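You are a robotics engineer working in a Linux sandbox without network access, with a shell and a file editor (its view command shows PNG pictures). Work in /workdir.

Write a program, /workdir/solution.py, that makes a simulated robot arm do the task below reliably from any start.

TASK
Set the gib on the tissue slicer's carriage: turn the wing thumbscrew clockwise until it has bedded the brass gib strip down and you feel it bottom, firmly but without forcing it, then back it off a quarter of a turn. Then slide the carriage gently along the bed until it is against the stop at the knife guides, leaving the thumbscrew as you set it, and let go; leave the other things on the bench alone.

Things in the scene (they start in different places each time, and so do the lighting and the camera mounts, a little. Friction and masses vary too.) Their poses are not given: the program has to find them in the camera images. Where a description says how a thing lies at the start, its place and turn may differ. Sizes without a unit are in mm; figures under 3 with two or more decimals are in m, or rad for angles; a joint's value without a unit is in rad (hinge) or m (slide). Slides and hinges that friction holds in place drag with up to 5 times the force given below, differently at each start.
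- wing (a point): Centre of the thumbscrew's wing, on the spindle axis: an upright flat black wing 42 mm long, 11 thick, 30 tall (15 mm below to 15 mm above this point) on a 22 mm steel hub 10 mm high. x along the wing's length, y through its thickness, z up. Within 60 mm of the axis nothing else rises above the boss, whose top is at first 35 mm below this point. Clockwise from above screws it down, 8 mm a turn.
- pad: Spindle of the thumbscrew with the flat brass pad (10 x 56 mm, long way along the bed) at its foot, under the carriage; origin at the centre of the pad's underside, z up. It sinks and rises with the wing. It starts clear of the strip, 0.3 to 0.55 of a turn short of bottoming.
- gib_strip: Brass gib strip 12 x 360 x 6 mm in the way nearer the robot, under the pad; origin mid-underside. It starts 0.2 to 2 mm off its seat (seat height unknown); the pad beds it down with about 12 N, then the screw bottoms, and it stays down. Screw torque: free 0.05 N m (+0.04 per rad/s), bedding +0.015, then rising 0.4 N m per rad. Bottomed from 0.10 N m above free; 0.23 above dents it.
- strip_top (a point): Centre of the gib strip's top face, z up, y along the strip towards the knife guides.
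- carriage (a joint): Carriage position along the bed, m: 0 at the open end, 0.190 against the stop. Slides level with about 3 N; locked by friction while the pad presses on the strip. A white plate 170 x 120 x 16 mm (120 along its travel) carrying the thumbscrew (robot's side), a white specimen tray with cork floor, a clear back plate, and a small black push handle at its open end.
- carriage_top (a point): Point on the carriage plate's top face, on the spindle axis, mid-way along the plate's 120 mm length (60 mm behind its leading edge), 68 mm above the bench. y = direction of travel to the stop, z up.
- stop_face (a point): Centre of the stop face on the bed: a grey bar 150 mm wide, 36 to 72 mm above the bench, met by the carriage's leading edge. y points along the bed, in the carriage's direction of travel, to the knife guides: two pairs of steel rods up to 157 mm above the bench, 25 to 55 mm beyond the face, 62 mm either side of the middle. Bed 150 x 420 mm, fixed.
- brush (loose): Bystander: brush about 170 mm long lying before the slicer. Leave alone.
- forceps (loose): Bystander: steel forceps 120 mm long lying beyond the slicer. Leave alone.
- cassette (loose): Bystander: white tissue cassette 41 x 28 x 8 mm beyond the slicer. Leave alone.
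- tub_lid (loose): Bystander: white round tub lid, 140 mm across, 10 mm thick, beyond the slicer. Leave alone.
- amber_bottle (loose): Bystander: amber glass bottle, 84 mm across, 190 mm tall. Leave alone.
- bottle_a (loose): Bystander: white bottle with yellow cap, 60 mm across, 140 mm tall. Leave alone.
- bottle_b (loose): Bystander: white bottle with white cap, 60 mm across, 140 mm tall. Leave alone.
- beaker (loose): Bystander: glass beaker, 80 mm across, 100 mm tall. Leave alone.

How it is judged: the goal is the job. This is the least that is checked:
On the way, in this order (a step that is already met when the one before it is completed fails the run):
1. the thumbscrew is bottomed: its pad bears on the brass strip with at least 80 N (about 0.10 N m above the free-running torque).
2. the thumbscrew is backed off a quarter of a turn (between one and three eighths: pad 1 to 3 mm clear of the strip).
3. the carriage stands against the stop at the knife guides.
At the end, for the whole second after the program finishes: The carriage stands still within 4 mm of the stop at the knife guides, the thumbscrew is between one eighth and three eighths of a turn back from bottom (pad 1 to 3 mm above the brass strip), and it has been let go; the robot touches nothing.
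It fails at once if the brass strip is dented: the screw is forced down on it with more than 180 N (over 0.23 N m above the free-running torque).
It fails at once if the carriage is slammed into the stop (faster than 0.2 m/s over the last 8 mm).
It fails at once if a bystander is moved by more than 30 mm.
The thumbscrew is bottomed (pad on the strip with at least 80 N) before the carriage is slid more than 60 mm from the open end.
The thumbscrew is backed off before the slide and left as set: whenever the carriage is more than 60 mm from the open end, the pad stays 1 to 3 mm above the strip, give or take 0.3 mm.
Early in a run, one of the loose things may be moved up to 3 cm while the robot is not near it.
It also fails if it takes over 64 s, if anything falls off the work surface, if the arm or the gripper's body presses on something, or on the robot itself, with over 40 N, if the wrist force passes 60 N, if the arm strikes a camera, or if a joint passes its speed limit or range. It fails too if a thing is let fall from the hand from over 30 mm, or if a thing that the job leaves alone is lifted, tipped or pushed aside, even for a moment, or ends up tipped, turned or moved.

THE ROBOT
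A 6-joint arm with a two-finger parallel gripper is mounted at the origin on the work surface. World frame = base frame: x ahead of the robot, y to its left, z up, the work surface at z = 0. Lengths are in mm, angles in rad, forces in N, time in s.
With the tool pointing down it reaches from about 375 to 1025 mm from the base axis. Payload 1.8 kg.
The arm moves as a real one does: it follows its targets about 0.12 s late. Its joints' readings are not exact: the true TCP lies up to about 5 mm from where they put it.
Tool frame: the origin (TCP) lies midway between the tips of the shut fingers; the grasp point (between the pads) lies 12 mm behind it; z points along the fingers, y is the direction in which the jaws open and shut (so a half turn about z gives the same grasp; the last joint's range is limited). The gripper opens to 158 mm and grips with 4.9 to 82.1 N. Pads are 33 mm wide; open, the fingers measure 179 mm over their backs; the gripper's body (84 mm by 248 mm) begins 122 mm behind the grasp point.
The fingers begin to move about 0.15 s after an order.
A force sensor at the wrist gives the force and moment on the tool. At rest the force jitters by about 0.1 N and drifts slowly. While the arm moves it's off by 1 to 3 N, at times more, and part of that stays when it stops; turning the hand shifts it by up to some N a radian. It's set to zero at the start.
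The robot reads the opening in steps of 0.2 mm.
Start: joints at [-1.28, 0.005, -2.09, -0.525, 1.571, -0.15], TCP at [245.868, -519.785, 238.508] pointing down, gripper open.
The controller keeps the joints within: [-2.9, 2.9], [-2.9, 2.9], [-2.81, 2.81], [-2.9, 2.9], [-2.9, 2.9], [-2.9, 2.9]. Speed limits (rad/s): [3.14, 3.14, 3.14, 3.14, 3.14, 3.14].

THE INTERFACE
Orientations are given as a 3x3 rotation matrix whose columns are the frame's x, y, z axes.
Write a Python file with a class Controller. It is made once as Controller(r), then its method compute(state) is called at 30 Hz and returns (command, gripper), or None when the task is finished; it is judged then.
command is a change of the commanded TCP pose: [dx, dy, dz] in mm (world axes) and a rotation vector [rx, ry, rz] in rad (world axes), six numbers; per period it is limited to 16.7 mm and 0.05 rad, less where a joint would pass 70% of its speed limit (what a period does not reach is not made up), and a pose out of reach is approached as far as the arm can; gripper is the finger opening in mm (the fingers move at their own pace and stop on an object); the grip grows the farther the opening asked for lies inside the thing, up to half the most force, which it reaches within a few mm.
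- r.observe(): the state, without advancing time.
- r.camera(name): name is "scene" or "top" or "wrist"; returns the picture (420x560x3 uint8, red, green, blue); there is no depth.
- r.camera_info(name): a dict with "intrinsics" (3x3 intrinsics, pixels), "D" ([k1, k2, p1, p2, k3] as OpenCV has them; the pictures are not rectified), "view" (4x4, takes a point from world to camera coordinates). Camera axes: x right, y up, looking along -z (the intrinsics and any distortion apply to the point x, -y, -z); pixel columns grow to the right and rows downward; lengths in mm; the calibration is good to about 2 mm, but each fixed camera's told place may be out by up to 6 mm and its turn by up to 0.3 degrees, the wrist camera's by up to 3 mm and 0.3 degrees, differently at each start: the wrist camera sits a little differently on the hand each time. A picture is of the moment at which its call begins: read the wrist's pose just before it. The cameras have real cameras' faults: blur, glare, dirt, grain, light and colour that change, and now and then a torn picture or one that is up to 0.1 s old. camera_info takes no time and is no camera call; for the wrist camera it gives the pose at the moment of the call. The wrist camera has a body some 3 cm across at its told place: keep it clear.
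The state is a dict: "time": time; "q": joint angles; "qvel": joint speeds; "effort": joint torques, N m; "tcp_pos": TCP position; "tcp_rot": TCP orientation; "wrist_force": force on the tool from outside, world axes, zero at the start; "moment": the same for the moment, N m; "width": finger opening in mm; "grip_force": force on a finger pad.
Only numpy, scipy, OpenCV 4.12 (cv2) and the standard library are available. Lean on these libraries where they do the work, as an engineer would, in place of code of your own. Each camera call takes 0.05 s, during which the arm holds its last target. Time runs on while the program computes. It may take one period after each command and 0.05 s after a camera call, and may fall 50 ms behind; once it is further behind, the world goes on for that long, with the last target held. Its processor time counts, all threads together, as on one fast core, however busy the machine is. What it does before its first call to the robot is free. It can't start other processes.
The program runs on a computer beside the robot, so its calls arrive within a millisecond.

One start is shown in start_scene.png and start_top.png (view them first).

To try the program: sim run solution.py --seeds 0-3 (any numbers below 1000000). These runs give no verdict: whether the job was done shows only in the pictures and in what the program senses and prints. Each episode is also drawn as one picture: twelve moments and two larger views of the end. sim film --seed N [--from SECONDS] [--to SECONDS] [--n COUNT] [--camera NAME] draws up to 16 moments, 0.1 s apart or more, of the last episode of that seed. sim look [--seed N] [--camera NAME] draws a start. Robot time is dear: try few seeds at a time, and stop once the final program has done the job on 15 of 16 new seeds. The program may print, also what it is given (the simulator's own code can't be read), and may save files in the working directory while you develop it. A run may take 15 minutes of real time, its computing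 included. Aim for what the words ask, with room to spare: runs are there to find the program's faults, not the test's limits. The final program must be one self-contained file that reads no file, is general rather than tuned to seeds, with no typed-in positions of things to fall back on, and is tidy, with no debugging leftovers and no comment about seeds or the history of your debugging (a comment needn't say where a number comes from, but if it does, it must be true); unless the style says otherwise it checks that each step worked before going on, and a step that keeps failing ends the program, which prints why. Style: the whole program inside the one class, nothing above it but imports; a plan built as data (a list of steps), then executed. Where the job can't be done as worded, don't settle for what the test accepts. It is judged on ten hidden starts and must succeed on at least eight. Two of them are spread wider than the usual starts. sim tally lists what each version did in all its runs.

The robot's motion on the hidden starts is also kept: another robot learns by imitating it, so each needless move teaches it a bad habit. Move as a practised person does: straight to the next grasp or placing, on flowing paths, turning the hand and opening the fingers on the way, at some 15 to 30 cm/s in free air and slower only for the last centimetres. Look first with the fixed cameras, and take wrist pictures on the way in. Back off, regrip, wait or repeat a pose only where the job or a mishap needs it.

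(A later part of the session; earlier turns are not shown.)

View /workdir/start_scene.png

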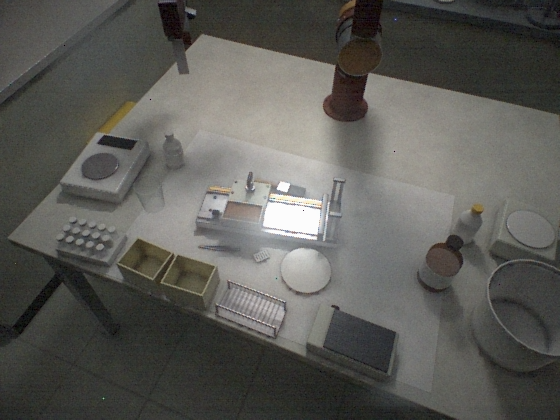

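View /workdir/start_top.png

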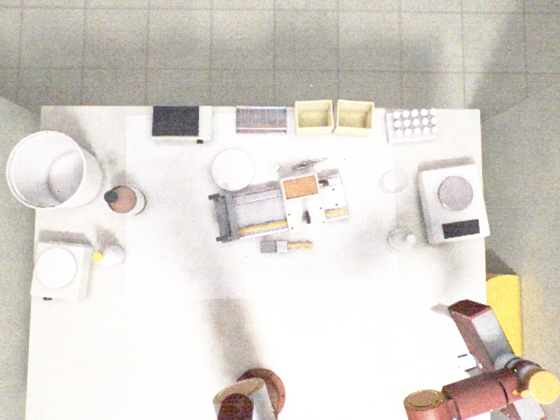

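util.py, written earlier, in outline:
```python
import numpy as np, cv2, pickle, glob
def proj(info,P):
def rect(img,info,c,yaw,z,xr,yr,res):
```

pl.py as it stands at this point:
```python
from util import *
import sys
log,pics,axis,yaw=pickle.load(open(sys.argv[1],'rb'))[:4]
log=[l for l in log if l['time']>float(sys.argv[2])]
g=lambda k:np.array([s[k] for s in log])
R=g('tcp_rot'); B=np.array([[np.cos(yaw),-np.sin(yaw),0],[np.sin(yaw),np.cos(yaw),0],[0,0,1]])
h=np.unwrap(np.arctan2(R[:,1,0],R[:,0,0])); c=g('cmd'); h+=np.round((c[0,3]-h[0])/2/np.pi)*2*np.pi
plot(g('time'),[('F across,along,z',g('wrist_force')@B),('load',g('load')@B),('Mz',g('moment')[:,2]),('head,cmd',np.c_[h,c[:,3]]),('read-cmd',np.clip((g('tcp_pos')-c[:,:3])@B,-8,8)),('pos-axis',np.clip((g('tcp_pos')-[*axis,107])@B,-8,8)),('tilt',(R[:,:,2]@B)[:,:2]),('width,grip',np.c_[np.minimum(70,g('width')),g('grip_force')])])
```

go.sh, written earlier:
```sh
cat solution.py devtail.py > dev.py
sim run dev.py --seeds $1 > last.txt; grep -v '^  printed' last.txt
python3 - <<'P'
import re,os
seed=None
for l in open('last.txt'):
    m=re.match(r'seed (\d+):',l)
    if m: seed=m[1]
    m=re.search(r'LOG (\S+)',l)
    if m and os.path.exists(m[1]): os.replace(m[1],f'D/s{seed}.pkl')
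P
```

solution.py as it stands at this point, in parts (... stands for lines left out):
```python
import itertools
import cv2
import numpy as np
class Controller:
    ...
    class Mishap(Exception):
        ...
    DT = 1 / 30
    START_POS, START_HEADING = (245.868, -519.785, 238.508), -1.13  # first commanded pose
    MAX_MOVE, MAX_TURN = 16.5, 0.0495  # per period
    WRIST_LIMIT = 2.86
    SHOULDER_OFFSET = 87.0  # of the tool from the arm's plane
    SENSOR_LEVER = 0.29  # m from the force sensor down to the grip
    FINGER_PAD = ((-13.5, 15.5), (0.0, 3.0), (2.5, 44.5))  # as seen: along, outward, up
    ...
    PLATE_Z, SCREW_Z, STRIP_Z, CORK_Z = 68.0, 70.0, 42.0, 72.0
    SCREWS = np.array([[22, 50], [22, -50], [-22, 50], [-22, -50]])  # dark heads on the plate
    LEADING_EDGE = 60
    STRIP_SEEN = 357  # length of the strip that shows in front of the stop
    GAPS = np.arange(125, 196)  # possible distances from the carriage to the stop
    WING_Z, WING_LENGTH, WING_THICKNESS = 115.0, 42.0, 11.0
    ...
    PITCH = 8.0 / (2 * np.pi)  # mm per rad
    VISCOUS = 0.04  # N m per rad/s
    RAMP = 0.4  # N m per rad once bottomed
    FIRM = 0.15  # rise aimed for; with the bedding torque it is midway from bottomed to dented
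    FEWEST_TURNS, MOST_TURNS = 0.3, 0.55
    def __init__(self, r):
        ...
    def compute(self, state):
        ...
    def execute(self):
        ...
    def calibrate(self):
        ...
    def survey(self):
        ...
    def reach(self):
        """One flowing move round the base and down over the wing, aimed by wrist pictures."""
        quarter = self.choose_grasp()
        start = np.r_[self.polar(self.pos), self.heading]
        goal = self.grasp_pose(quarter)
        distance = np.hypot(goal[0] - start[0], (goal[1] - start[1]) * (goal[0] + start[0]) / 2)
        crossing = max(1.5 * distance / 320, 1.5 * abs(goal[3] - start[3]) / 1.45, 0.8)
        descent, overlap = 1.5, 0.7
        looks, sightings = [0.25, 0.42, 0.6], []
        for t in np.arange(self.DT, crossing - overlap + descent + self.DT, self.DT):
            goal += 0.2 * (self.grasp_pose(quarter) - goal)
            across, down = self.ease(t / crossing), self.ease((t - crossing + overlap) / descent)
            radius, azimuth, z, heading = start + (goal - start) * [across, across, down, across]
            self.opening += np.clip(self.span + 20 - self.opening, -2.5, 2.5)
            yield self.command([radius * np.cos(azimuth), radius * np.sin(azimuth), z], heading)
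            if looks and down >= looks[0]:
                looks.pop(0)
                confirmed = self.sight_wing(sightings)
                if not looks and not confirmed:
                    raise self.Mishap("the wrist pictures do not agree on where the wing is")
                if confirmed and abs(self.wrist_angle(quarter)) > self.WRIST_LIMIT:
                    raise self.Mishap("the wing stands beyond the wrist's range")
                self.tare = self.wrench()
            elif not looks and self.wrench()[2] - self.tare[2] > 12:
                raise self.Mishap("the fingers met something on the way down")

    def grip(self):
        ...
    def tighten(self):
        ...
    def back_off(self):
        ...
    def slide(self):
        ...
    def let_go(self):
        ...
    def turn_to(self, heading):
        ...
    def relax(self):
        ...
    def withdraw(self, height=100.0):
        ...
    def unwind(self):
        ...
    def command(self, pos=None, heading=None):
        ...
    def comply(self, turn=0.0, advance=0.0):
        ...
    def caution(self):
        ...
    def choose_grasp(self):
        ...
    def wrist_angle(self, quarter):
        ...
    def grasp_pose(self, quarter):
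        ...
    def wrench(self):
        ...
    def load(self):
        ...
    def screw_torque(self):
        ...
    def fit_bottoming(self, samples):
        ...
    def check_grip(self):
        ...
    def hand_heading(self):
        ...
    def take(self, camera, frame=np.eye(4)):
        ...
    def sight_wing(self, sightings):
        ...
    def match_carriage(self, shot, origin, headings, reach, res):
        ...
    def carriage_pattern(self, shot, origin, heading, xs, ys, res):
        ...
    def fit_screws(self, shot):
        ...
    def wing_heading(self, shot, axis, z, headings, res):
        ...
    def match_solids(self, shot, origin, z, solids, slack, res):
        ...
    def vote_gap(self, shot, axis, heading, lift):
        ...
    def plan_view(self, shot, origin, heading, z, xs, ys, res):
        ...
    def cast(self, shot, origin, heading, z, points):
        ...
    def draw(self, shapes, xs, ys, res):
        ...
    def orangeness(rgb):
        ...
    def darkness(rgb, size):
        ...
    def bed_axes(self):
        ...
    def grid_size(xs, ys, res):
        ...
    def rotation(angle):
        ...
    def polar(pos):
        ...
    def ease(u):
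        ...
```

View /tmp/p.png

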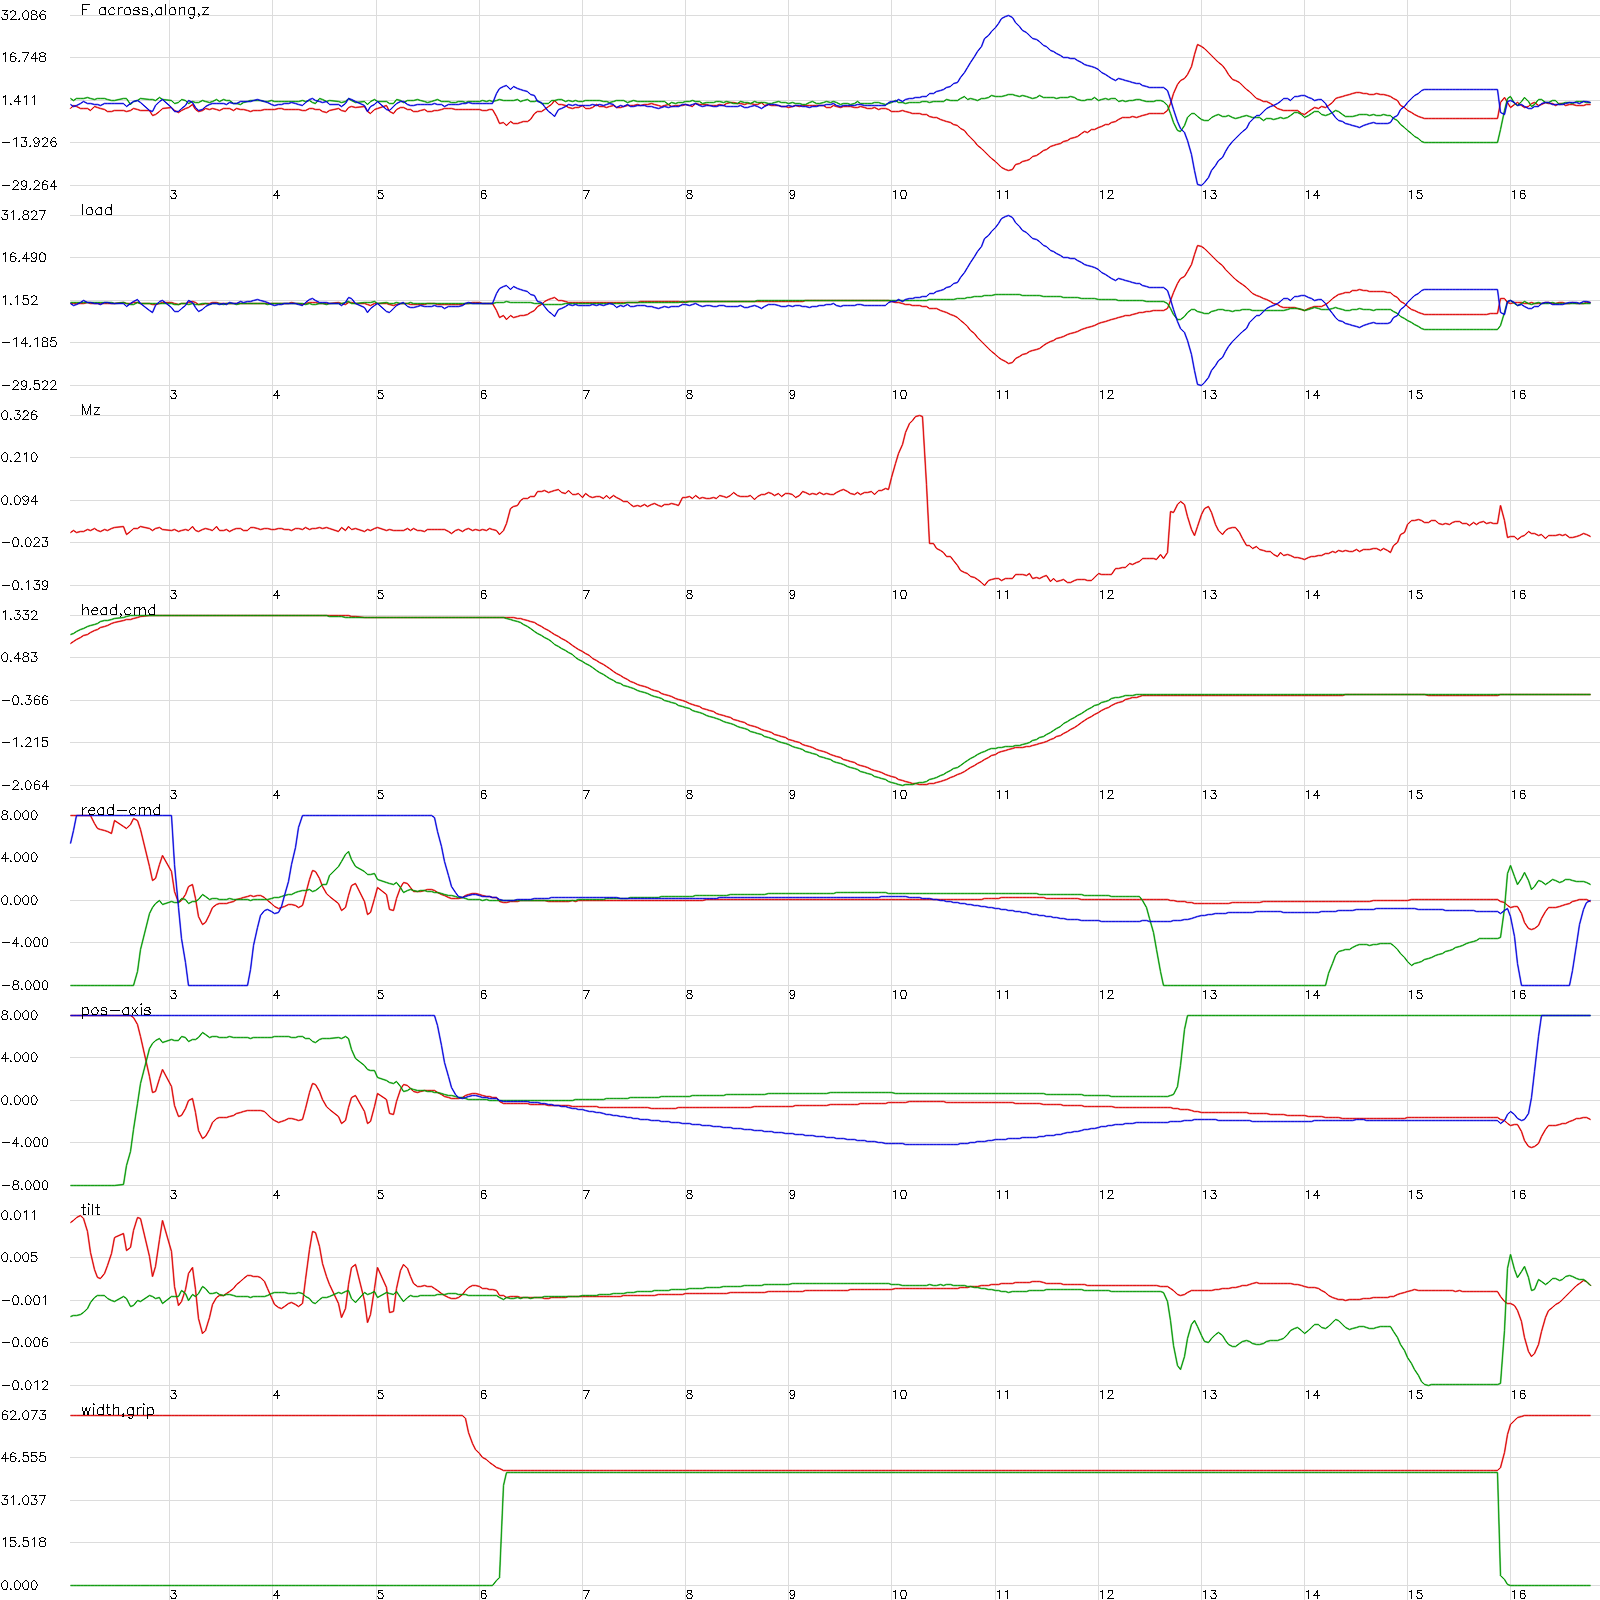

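```bash
cd /workdir; python3 -c "
from util import *
np.set_printoptions(precision=4,suppress=True,linewidth=220)
log,pics,axis,yaw,info=pickle.load(open('D/s2.pkl','rb'))
print(info['sight'],info['mount'])
S=info['samples'];F=info['fits']
T=[l for l in log if l['ph']=='tighten']
for s,f,l in list(zip(S[::-1],F[::-1],T[::-1]))[:18][::-1]: print(s,f[1:],l['qvel'][5].round(2),l['load'].round(1),l['effort'][5].round(3),l['width'])
for l in [l for l in log if l['ph']=='back_off'][:16]: print(l['q'][5].round(3),l['qvel'][5].round(2),l['moment'][2].round(3),l['effort'][5].round(3))
plot(S[:,0],[('tq',S[:,1])],H=400)
from solution import Controller
c=Controller(None); c.axis,c.bed=axis,yaw
for n,st,sh in pics[2:]:
  f=c.fit_screws(dict(sh,rgb=sh['rgb'].astype(np.float32))); print(round(st['time'],2),st['tcp_pos'].round(),f)
"
```

View /tmp/p.png

```text
[[ 447.7121 -112.2299   -7.4984   -0.296    -0.3054]
 [ 448.9258 -112.4498    0.2885   -0.2949   -0.2793]
 [ 448.8614 -112.462    -0.0361   -0.2953   -0.2923]] [2.0084 1.6149 0.9847]
[2.8518 0.0845] [2.8518 0.4   ] 0.75 [ 1.1  0.7 -1. ] 1.03 41.800000000000004
[2.8768 0.081 ] [2.8768 0.4   ] 0.75 [ 1.2  0.7 -0.8] 1.022 41.800000000000004
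[2.9018 0.0777] [2.9018 0.4   ] 0.75 [ 1.1  0.7 -1. ] 1.03 41.800000000000004
[2.9268 0.0827] [2.9268 0.4   ] 0.75 [ 1.1  0.7 -0.8] 1.027 41.800000000000004
[2.9518 0.0786] [2.9518 0.4   ] 0.75 [ 1.2  0.6 -0.5] 1.008 41.800000000000004
[2.9768 0.0821] [2.9768 0.4   ] 0.75 [ 1.2  0.7 -0.5] 1.025 41.800000000000004
[3.0018 0.083 ] [3.0018 0.4   ] 0.75 [ 1.2  0.6 -0.9] 1.036 41.800000000000004
[3.0268 0.0868] [3.0168 0.3989] 0.75 [ 1.2  0.6 -0.9] 1.017 41.800000000000004
[3.0518 0.0783] [3.0518 0.4   ] 0.75 [ 1.2  0.7 -0.9] 1.006 41.800000000000004
[3.0768 0.0887] [3.0668 0.3999] 0.75 [ 1.2  0.6 -1. ] 1.013 41.800000000000004
[3.1018 0.0894] [3.0918 0.3999] 0.75 [ 1.2  0.6 -0.9] 1.016 41.800000000000004
[3.1268 0.0943] [3.0968 0.392 ] 0.75 [ 1.2  0.6 -0.8] 1.019 41.800000000000004
[3.1518 0.0914] [3.1418 0.4004] 0.75 [ 1.1  0.6 -0.9] 1.036 41.800000000000004
[3.1765 0.1247] [3.1065 0.4103] 0.75 [1.1 0.6 0.1] 1.0 41.800000000000004
[3.2012 0.1637] [3.1012 0.5266] 0.74 [0.8 0.7 0.5] 1.057 41.800000000000004
[3.226  0.1927] [3.106  0.6638] 0.74 [0.6 0.8 0.8] 1.102 41.800000000000004
[3.2504 0.2171] [3.1104 0.768 ] 0.74 [0.4 0.9 1.3] 1.117 41.800000000000004
[3.2734 0.2521] [3.1134 0.8644] 0.72 [0.2 0.9 0.6] 1.095 41.800000000000004
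1.562 0.66 0.277 1.075
1.583 0.56 0.304 0.968
1.599 0.39 0.312 0.825
1.609 0.21 0.323 0.862
1.613 0.06 0.326 0.821
1.614 0.0 0.322 0.198
1.613 -0.07 0.135 -1.042
1.605 -0.34 -0.025 -1.017
1.593 -0.4 -0.026 -0.964
1.578 -0.5 -0.039 -1.042
1.56 -0.58 -0.045 -1.057
1.539 -0.66 -0.051 -1.109
1.515 -0.74 -0.061 -1.12
1.49 -0.81 -0.061 -1.106
1.462 -0.87 -0.071 -1.117
1.431 -0.94 -0.086 -1.154
2.47 [ 456. -131.  222.] (array([ 449.0545, -104.8886]), np.float64(-4.856416153119861), np.float64(-0.24944245404790133))
2.72 [ 455. -113.  199.] (array([ 448.4277, -108.3069]), np.float64(-7.570529199582355), np.float64(-0.2669279403287889))
2.93 [ 453. -108.  176.] (array([ 448.8879, -112.4279]), np.float64(0.03033056229110895), np.float64(-0.29469343597513453))
4.55 [ 450. -107.  206.] (array([ 447.6888, -112.1979]), np.float64(-7.434288036075903), np.float64(-0.2965344905080401))
4.8 [ 450. -109.  185.] (array([ 448.9333, -112.4219]), np.float64(0.36278035732448616), np.float64(-0.29518444404797584))
5.02 [ 450. -111.  164.] (array([ 448.8695, -112.4713]), np.float64(-0.04764243526816257), np.float64(-0.295368170025357))
```

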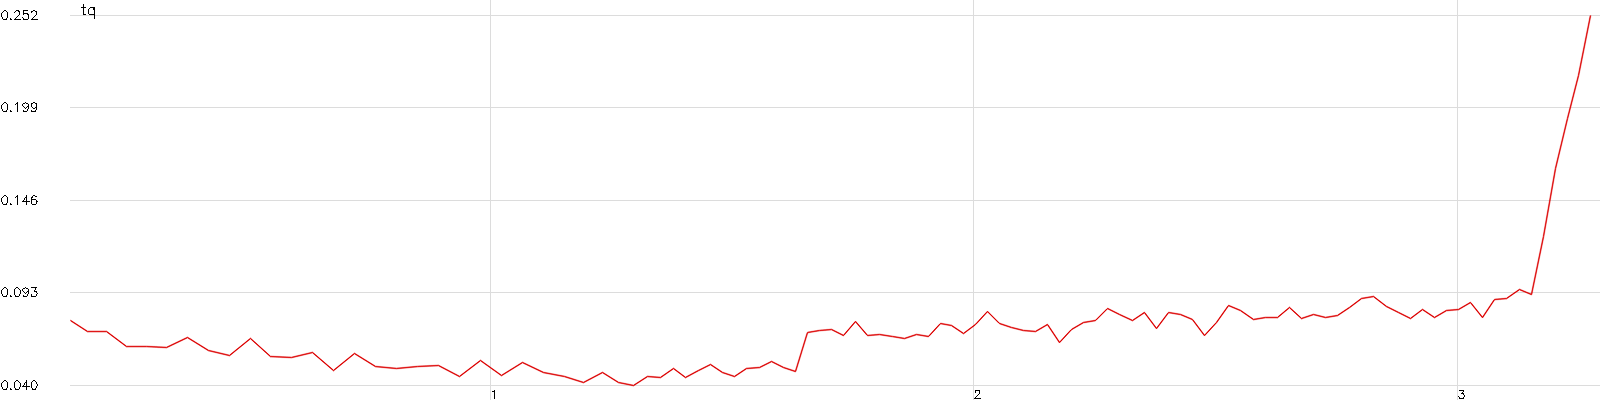

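```bash
cd /workdir; cat > exptail.py <<'E'

B0=Controller
class Controller(B0):
    fz=0.
    def comply(s,turn=0.0,advance=0.0):
        across, along = s.bed_axes(); load=s.load()
        sideways = 4.0 * (s.state["tcp_pos"] - s.pos) @ across
        give = (sideways * across + [0, 0, 0.22 * (load[2]-s.fz)]) * s.DT
        return s.command(s.pos + give + advance * along + [0, 0, s.PITCH * turn], s.heading + turn)
    def spin(s,w,a):
        for i in range(round(a/abs(w)*30)): yield s.comply(-w/30)
    def wait(s,n):
        for i in range(n): yield s.comply()
    def tighten(s):
        tq=lambda:-s.state['moment']@s.state['tcp_rot'][:,2]-.04*s.state['qvel'][5]
        for s.fz in (0,20,-20,0): yield from s.spin(.4,.4)
        H=[]
        while True:
            H.append(tq())
            if len(H)>25 and np.mean(H[-2:])>np.median(H[-25:-8])+.075 or s.state['q'][5]>2.8: break
            yield s.comply(-.3/30)
        base=np.median(H[-30:-12]); print('base',base)
        yield from s.wait(20); yield from s.spin(-.15,.3); yield from s.wait(5)
        for i in range(200):
            if tq()>base+.15: break
            yield s.comply(-.1/30)
        yield from s.wait(25); yield from s.spin(-.1,.3)
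        s.bottom=s.heading-.15
E
sed -i 's/looks, sightings = \[0.25, 0.42, 0.6\]/looks, sightings = [0.42, 0.6, 0.72]/' solution.py
cat solution.py exptail.py devtail.py > dev.py; sed -e '/^cat solution/d' go.sh > go2.sh; bash go2.sh 2-3
cat > pl2.py <<'E'
from util import *
import sys
o=[]
for s in sys.argv[1:]:
    log,pics,axis,yaw,info=pickle.load(open(f'D/s{s}.pkl','rb'))
    T=[l for l in log if l['ph'] in('tighten','back_off')]; g=lambda k:np.array([s[k] for s in T])
    tq=-np.einsum('ni,ni->n',g('moment'),g('tcp_rot')[:,:,2])-.04*g('qvel')[:,5]; a=g('q')[:,5]-g('q')[0,5]
    plot(g('time'),[('tq',tq),('load',g('load')),('eff6',np.abs(g('effort')[:,5]).clip(.6,2))],H=170); o.append(cv2.imread('/tmp/p.png'))
    m=a>a.max()-.5
    plot(a[m]*10,[('tq vs angle*10',tq[m])],H=400); o.append(cv2.imread('/tmp/p.png'))
cv2.imwrite('/tmp/p.png',np.vstack(o))
E
python3 pl2.py 2 3
```

View /tmp/p.png

```text
seed 2: ran (31.08 s)
  peaks (forces smoothed over 0.04 s; joint_speed as a share of its limit): {'wrist_N': 34.25, 'joint_speed': 0.46}
    base 0.08281621010713142
    Done: the gib is set and the carriage is against the stop.
    LOG /workdir/D/r_1799222044874600234.pkl
seed 3: ran (30.52 s)
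  peaks (forces smoothed over 0.04 s; joint_speed as a share of its limit): {'wrist_N': 49.86, 'joint_speed': 0.46}
    base 0.072152476431778
    LOG /workdir/D/r_1799222044993239381.pkl
    Done: the gib is set and the carriage is against the stop.
    LOG /workdir/D/r_1799222044993239381.pkl
seed 2 drawn, picture: /workdir/pics/film_8_2.png
seed 3 drawn, picture: /workdir/pics/film_8_3.png
2 run
```

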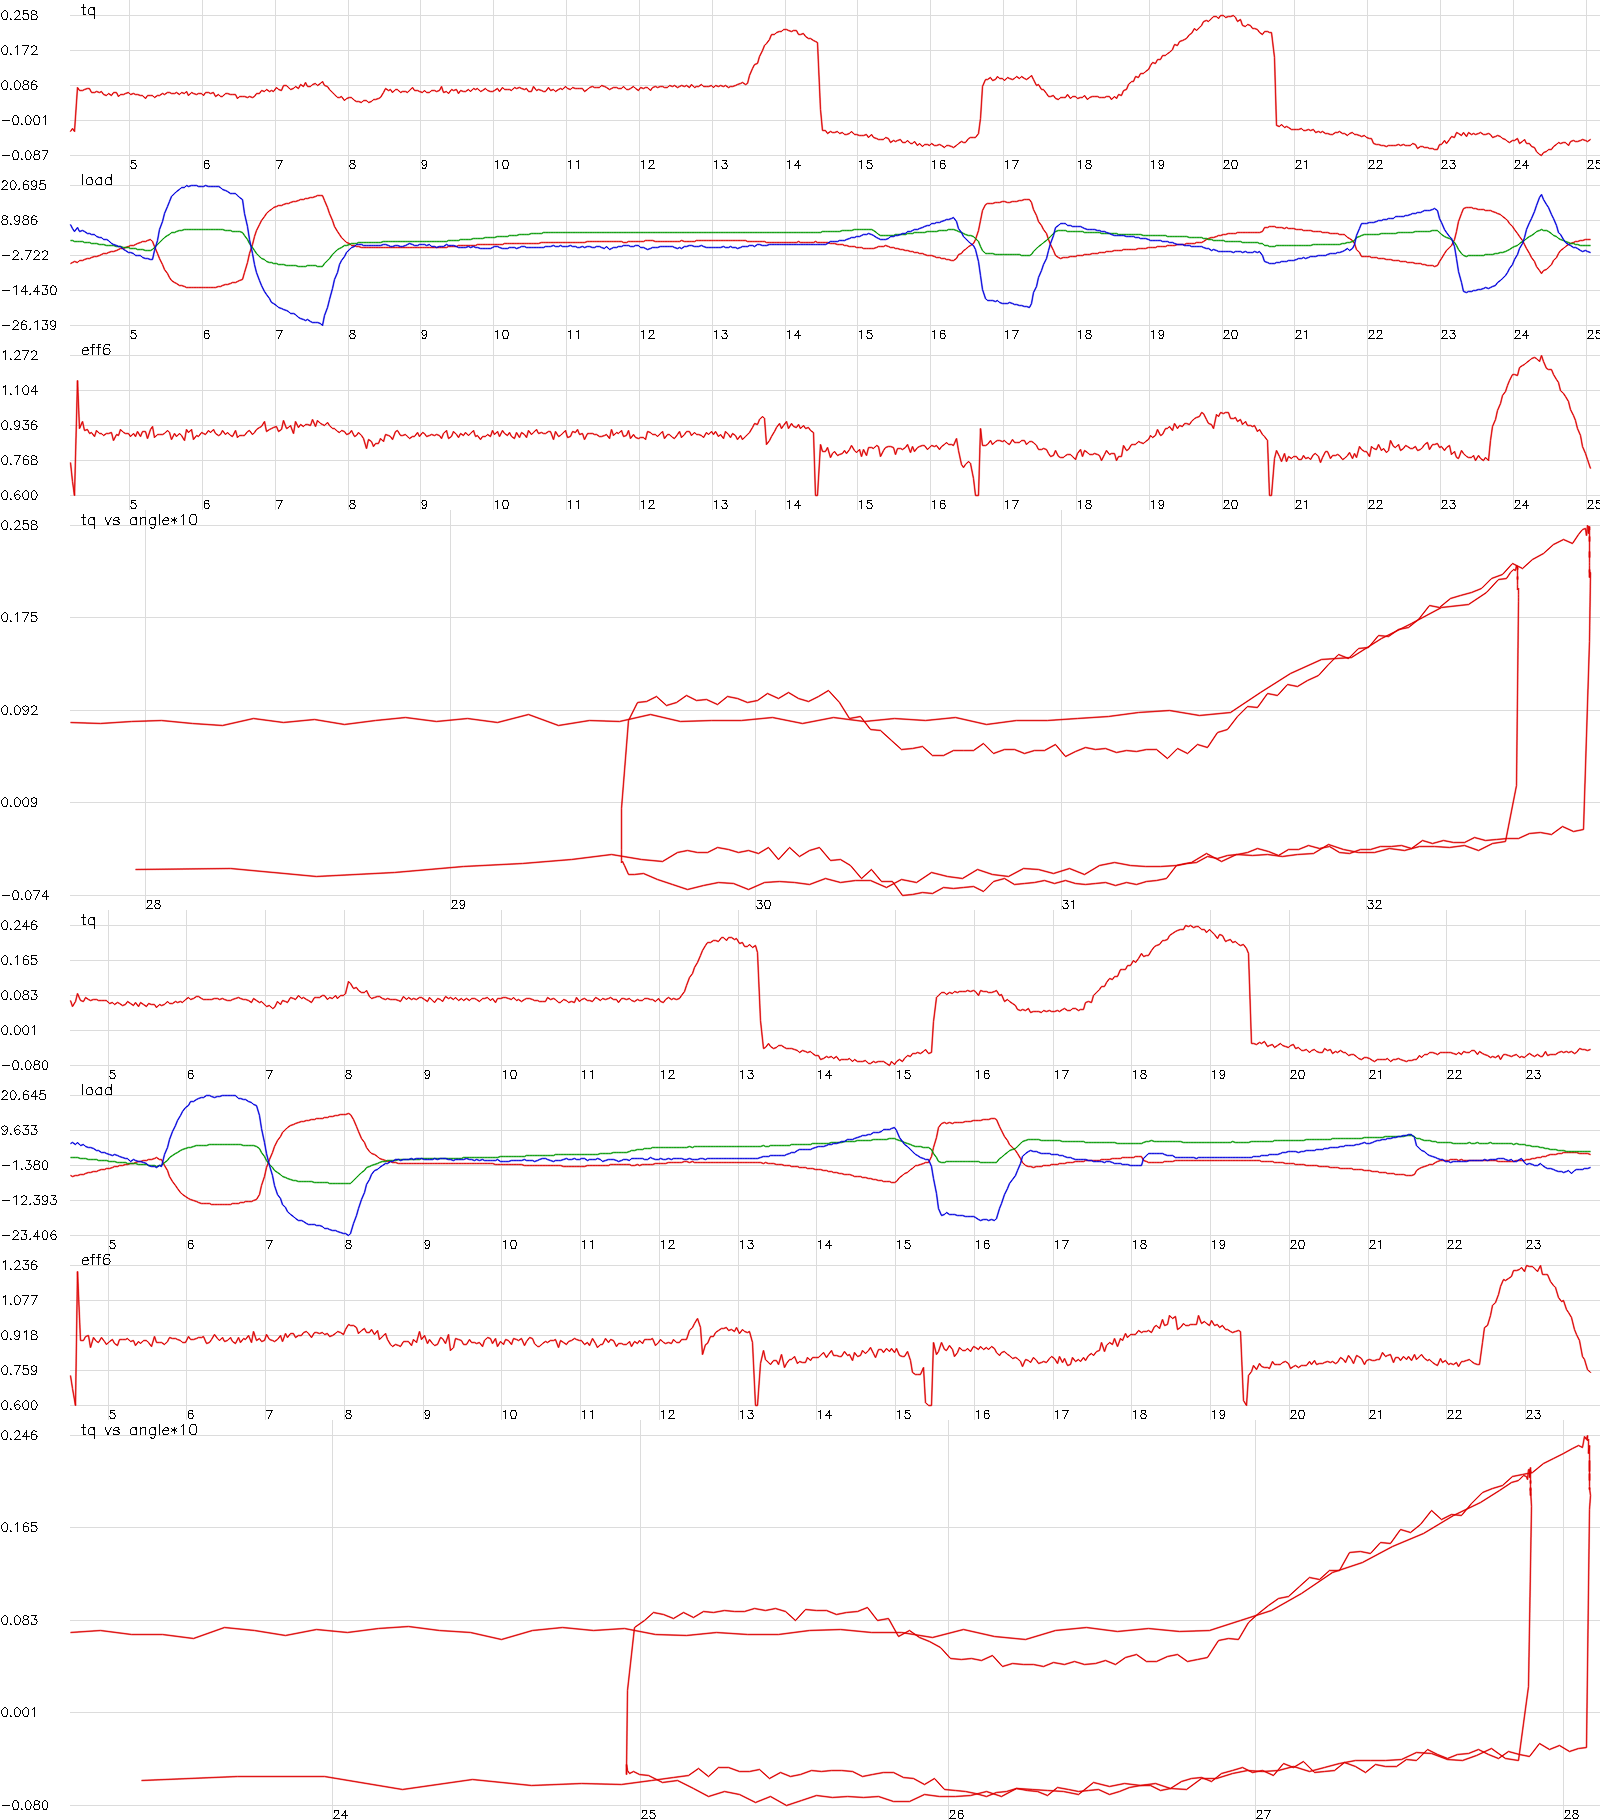

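```bash
cd /workdir; python3 pl.py D/s3.pkl 22; cp /tmp/p.png /tmp/p3.png; python3 pl.py D/s2.pkl 23;  python3 -c "
from util import *
a=cv2.imread('/tmp/p3.png');b=cv2.imread('/tmp/p.png')
k=lambda a:np.vstack([a[:600],a[800:1000],a[1200:1400]])
cv2.imwrite('/tmp/p.png',np.vstack([k(a),k(b)]))
np.set_printoptions(precision=3,suppress=True,linewidth=220)
for s in (2,3):
  log,pics,axis,yaw,info=pickle.load(open(f'D/s{s}.pkl','rb')); print(info['sight'],yaw)
  T=[l for l in log if l['ph']=='slide']; d=T[-1]['tcp_pos']-T[0]['tcp_pos']; print(d,np.linalg.norm(d),np.arctan2(d[1],d[0])-np.pi/2,125+info['votes'].argmax())
  for l in T[:24:2]: print(l['load'].round(0),l['qvel'].round(2),l['effort'].round(1))
"
```

View /tmp/p.png

```text
[[ 448.881 -112.73    -0.442   -0.296   -0.279]
 [ 448.868 -112.539    0.027   -0.296   -0.279]
 [ 450.134 -112.91    -6.118   -0.295   -0.305]] -0.2955303754672837
[ 51.107 170.942   0.004] 178.4179342452253 -0.2905120833392134 179
[ 2.  0. -2.] [-0.   -0.    0.    0.   -0.   -0.31] [ -5.5 -32.3  18.8  -1.9  -0.1  -0.7]
[ 3. -0. -3.] [-0.   -0.    0.    0.01  0.   -0.12] [ -3.5 -33.   19.1  -1.7   0.1  -0.7]
[ 6. -1. -6.] [ 0.   -0.    0.    0.01  0.   -0.02] [  5.6 -33.7  19.8  -1.6   0.3  -0.7]
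[ 7. -2. -8.] [ 0.03  0.    0.   -0.   -0.04  0.  ] [ 11.8 -33.2  20.3  -1.6   0.3   0.1]
[ 10.  -7. -14.] [ 0.06  0.01  0.01 -0.   -0.08  0.08] [ 13.9 -29.7  21.1  -1.8   0.3   0.8]
[ 13. -10. -18.] [ 0.13  0.    0.   -0.    0.01  0.15] [ 16.5 -24.2  22.3  -2.1   0.3   0.9]
[ 15.  -8. -21.] [0.2  0.   0.01 0.   0.06 0.2 ] [ 15.  -16.2  21.8  -2.6   0.3   0.9]
[ 20.  -9. -28.] [ 0.24  0.02  0.02 -0.   -0.01  0.24] [ 14.  -11.2  22.4  -3.2   0.3   0.9]
[ 18.  -9. -25.] [ 0.26  0.03  0.03 -0.   -0.04  0.26] [ 14.5 -11.6  22.   -4.    0.3   0.9]
[ 13.  -7. -16.] [ 0.28  0.03  0.03 -0.    0.01  0.28] [14.5 -9.8 21.7 -4.8  0.3  0.9]
[ 9. -5. -9.] [ 0.29  0.04  0.04 -0.    0.01  0.29] [13.3 -7.6 21.7 -5.5  0.3  0.8]
[ 6. -4. -4.] [ 0.28  0.04  0.05  0.   -0.01  0.28] [12.7 -6.1 21.7 -5.9  0.3  0.8]
[[ 468.103 -131.39     0.353    0.051    0.   ]
 [ 468.961 -132.03    -3.885    0.046    0.052]
 [ 469.947 -131.63    -5.419    0.05     0.026]] 0.04982105641632829
[ -8.175 153.697  -0.03 ] 153.91394542302018 0.05313789476418651 155
[ 2.  3. -2.] [-0.   -0.    0.    0.   -0.   -0.31] [-11.2 -36.2  24.   -2.6  -1.9  -0.7]
[ 3.  3. -2.] [-0.   -0.    0.01  0.02  0.   -0.14] [ -9.9 -37.6  24.6  -2.3  -1.9  -0.7]
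[  8.   0. -11.] [-0.   -0.01  0.    0.01  0.   -0.03] [ -2.7 -39.3  23.6  -2.2  -1.9  -0.7]
[ 13.  -2. -19.] [-0. -0. -0.  0.  0. -0.] [  9.8 -42.5  19.9  -2.4  -1.9  -0.2]
[ 19.  -6. -30.] [ 0.05  0.    0.   -0.   -0.08  0.07] [ 11.3 -46.3  14.2  -2.9  -1.6   0.8]
[ 25. -12. -42.] [ 0.08 -0.   -0.01 -0.01 -0.07  0.13] [ 14.1 -51.5   9.5  -3.9  -0.7   0.9]
[ 23. -12. -37.] [ 0.16 -0.05 -0.05 -0.   -0.    0.17] [ 15.5 -51.1   8.8  -5.3  -0.4   0.9]
[ 18.  -9. -27.] [ 0.2  -0.06 -0.07 -0.01 -0.01  0.21] [ 14.2 -45.5   9.1  -6.9  -0.4   0.9]
[ 16.  -9. -23.] [ 0.23 -0.06 -0.08 -0.04 -0.04  0.23] [ 14.3 -43.1   8.6  -6.9  -0.1   0.9]
[ 13.  -8. -19.] [ 0.24 -0.06 -0.08 -0.03 -0.03  0.25] [ 14.7 -41.7   8.7  -6.9   0.2   0.9]
[ 10.  -7. -14.] [ 0.25 -0.06 -0.08 -0.02 -0.02  0.25] [ 14.7 -39.4   8.9  -7.    0.4   0.9]
[  7.  -7. -10.] [ 0.25 -0.06 -0.07 -0.02 -0.03  0.26] [ 14.9 -37.7   9.   -7.1   0.6   0.9]
```

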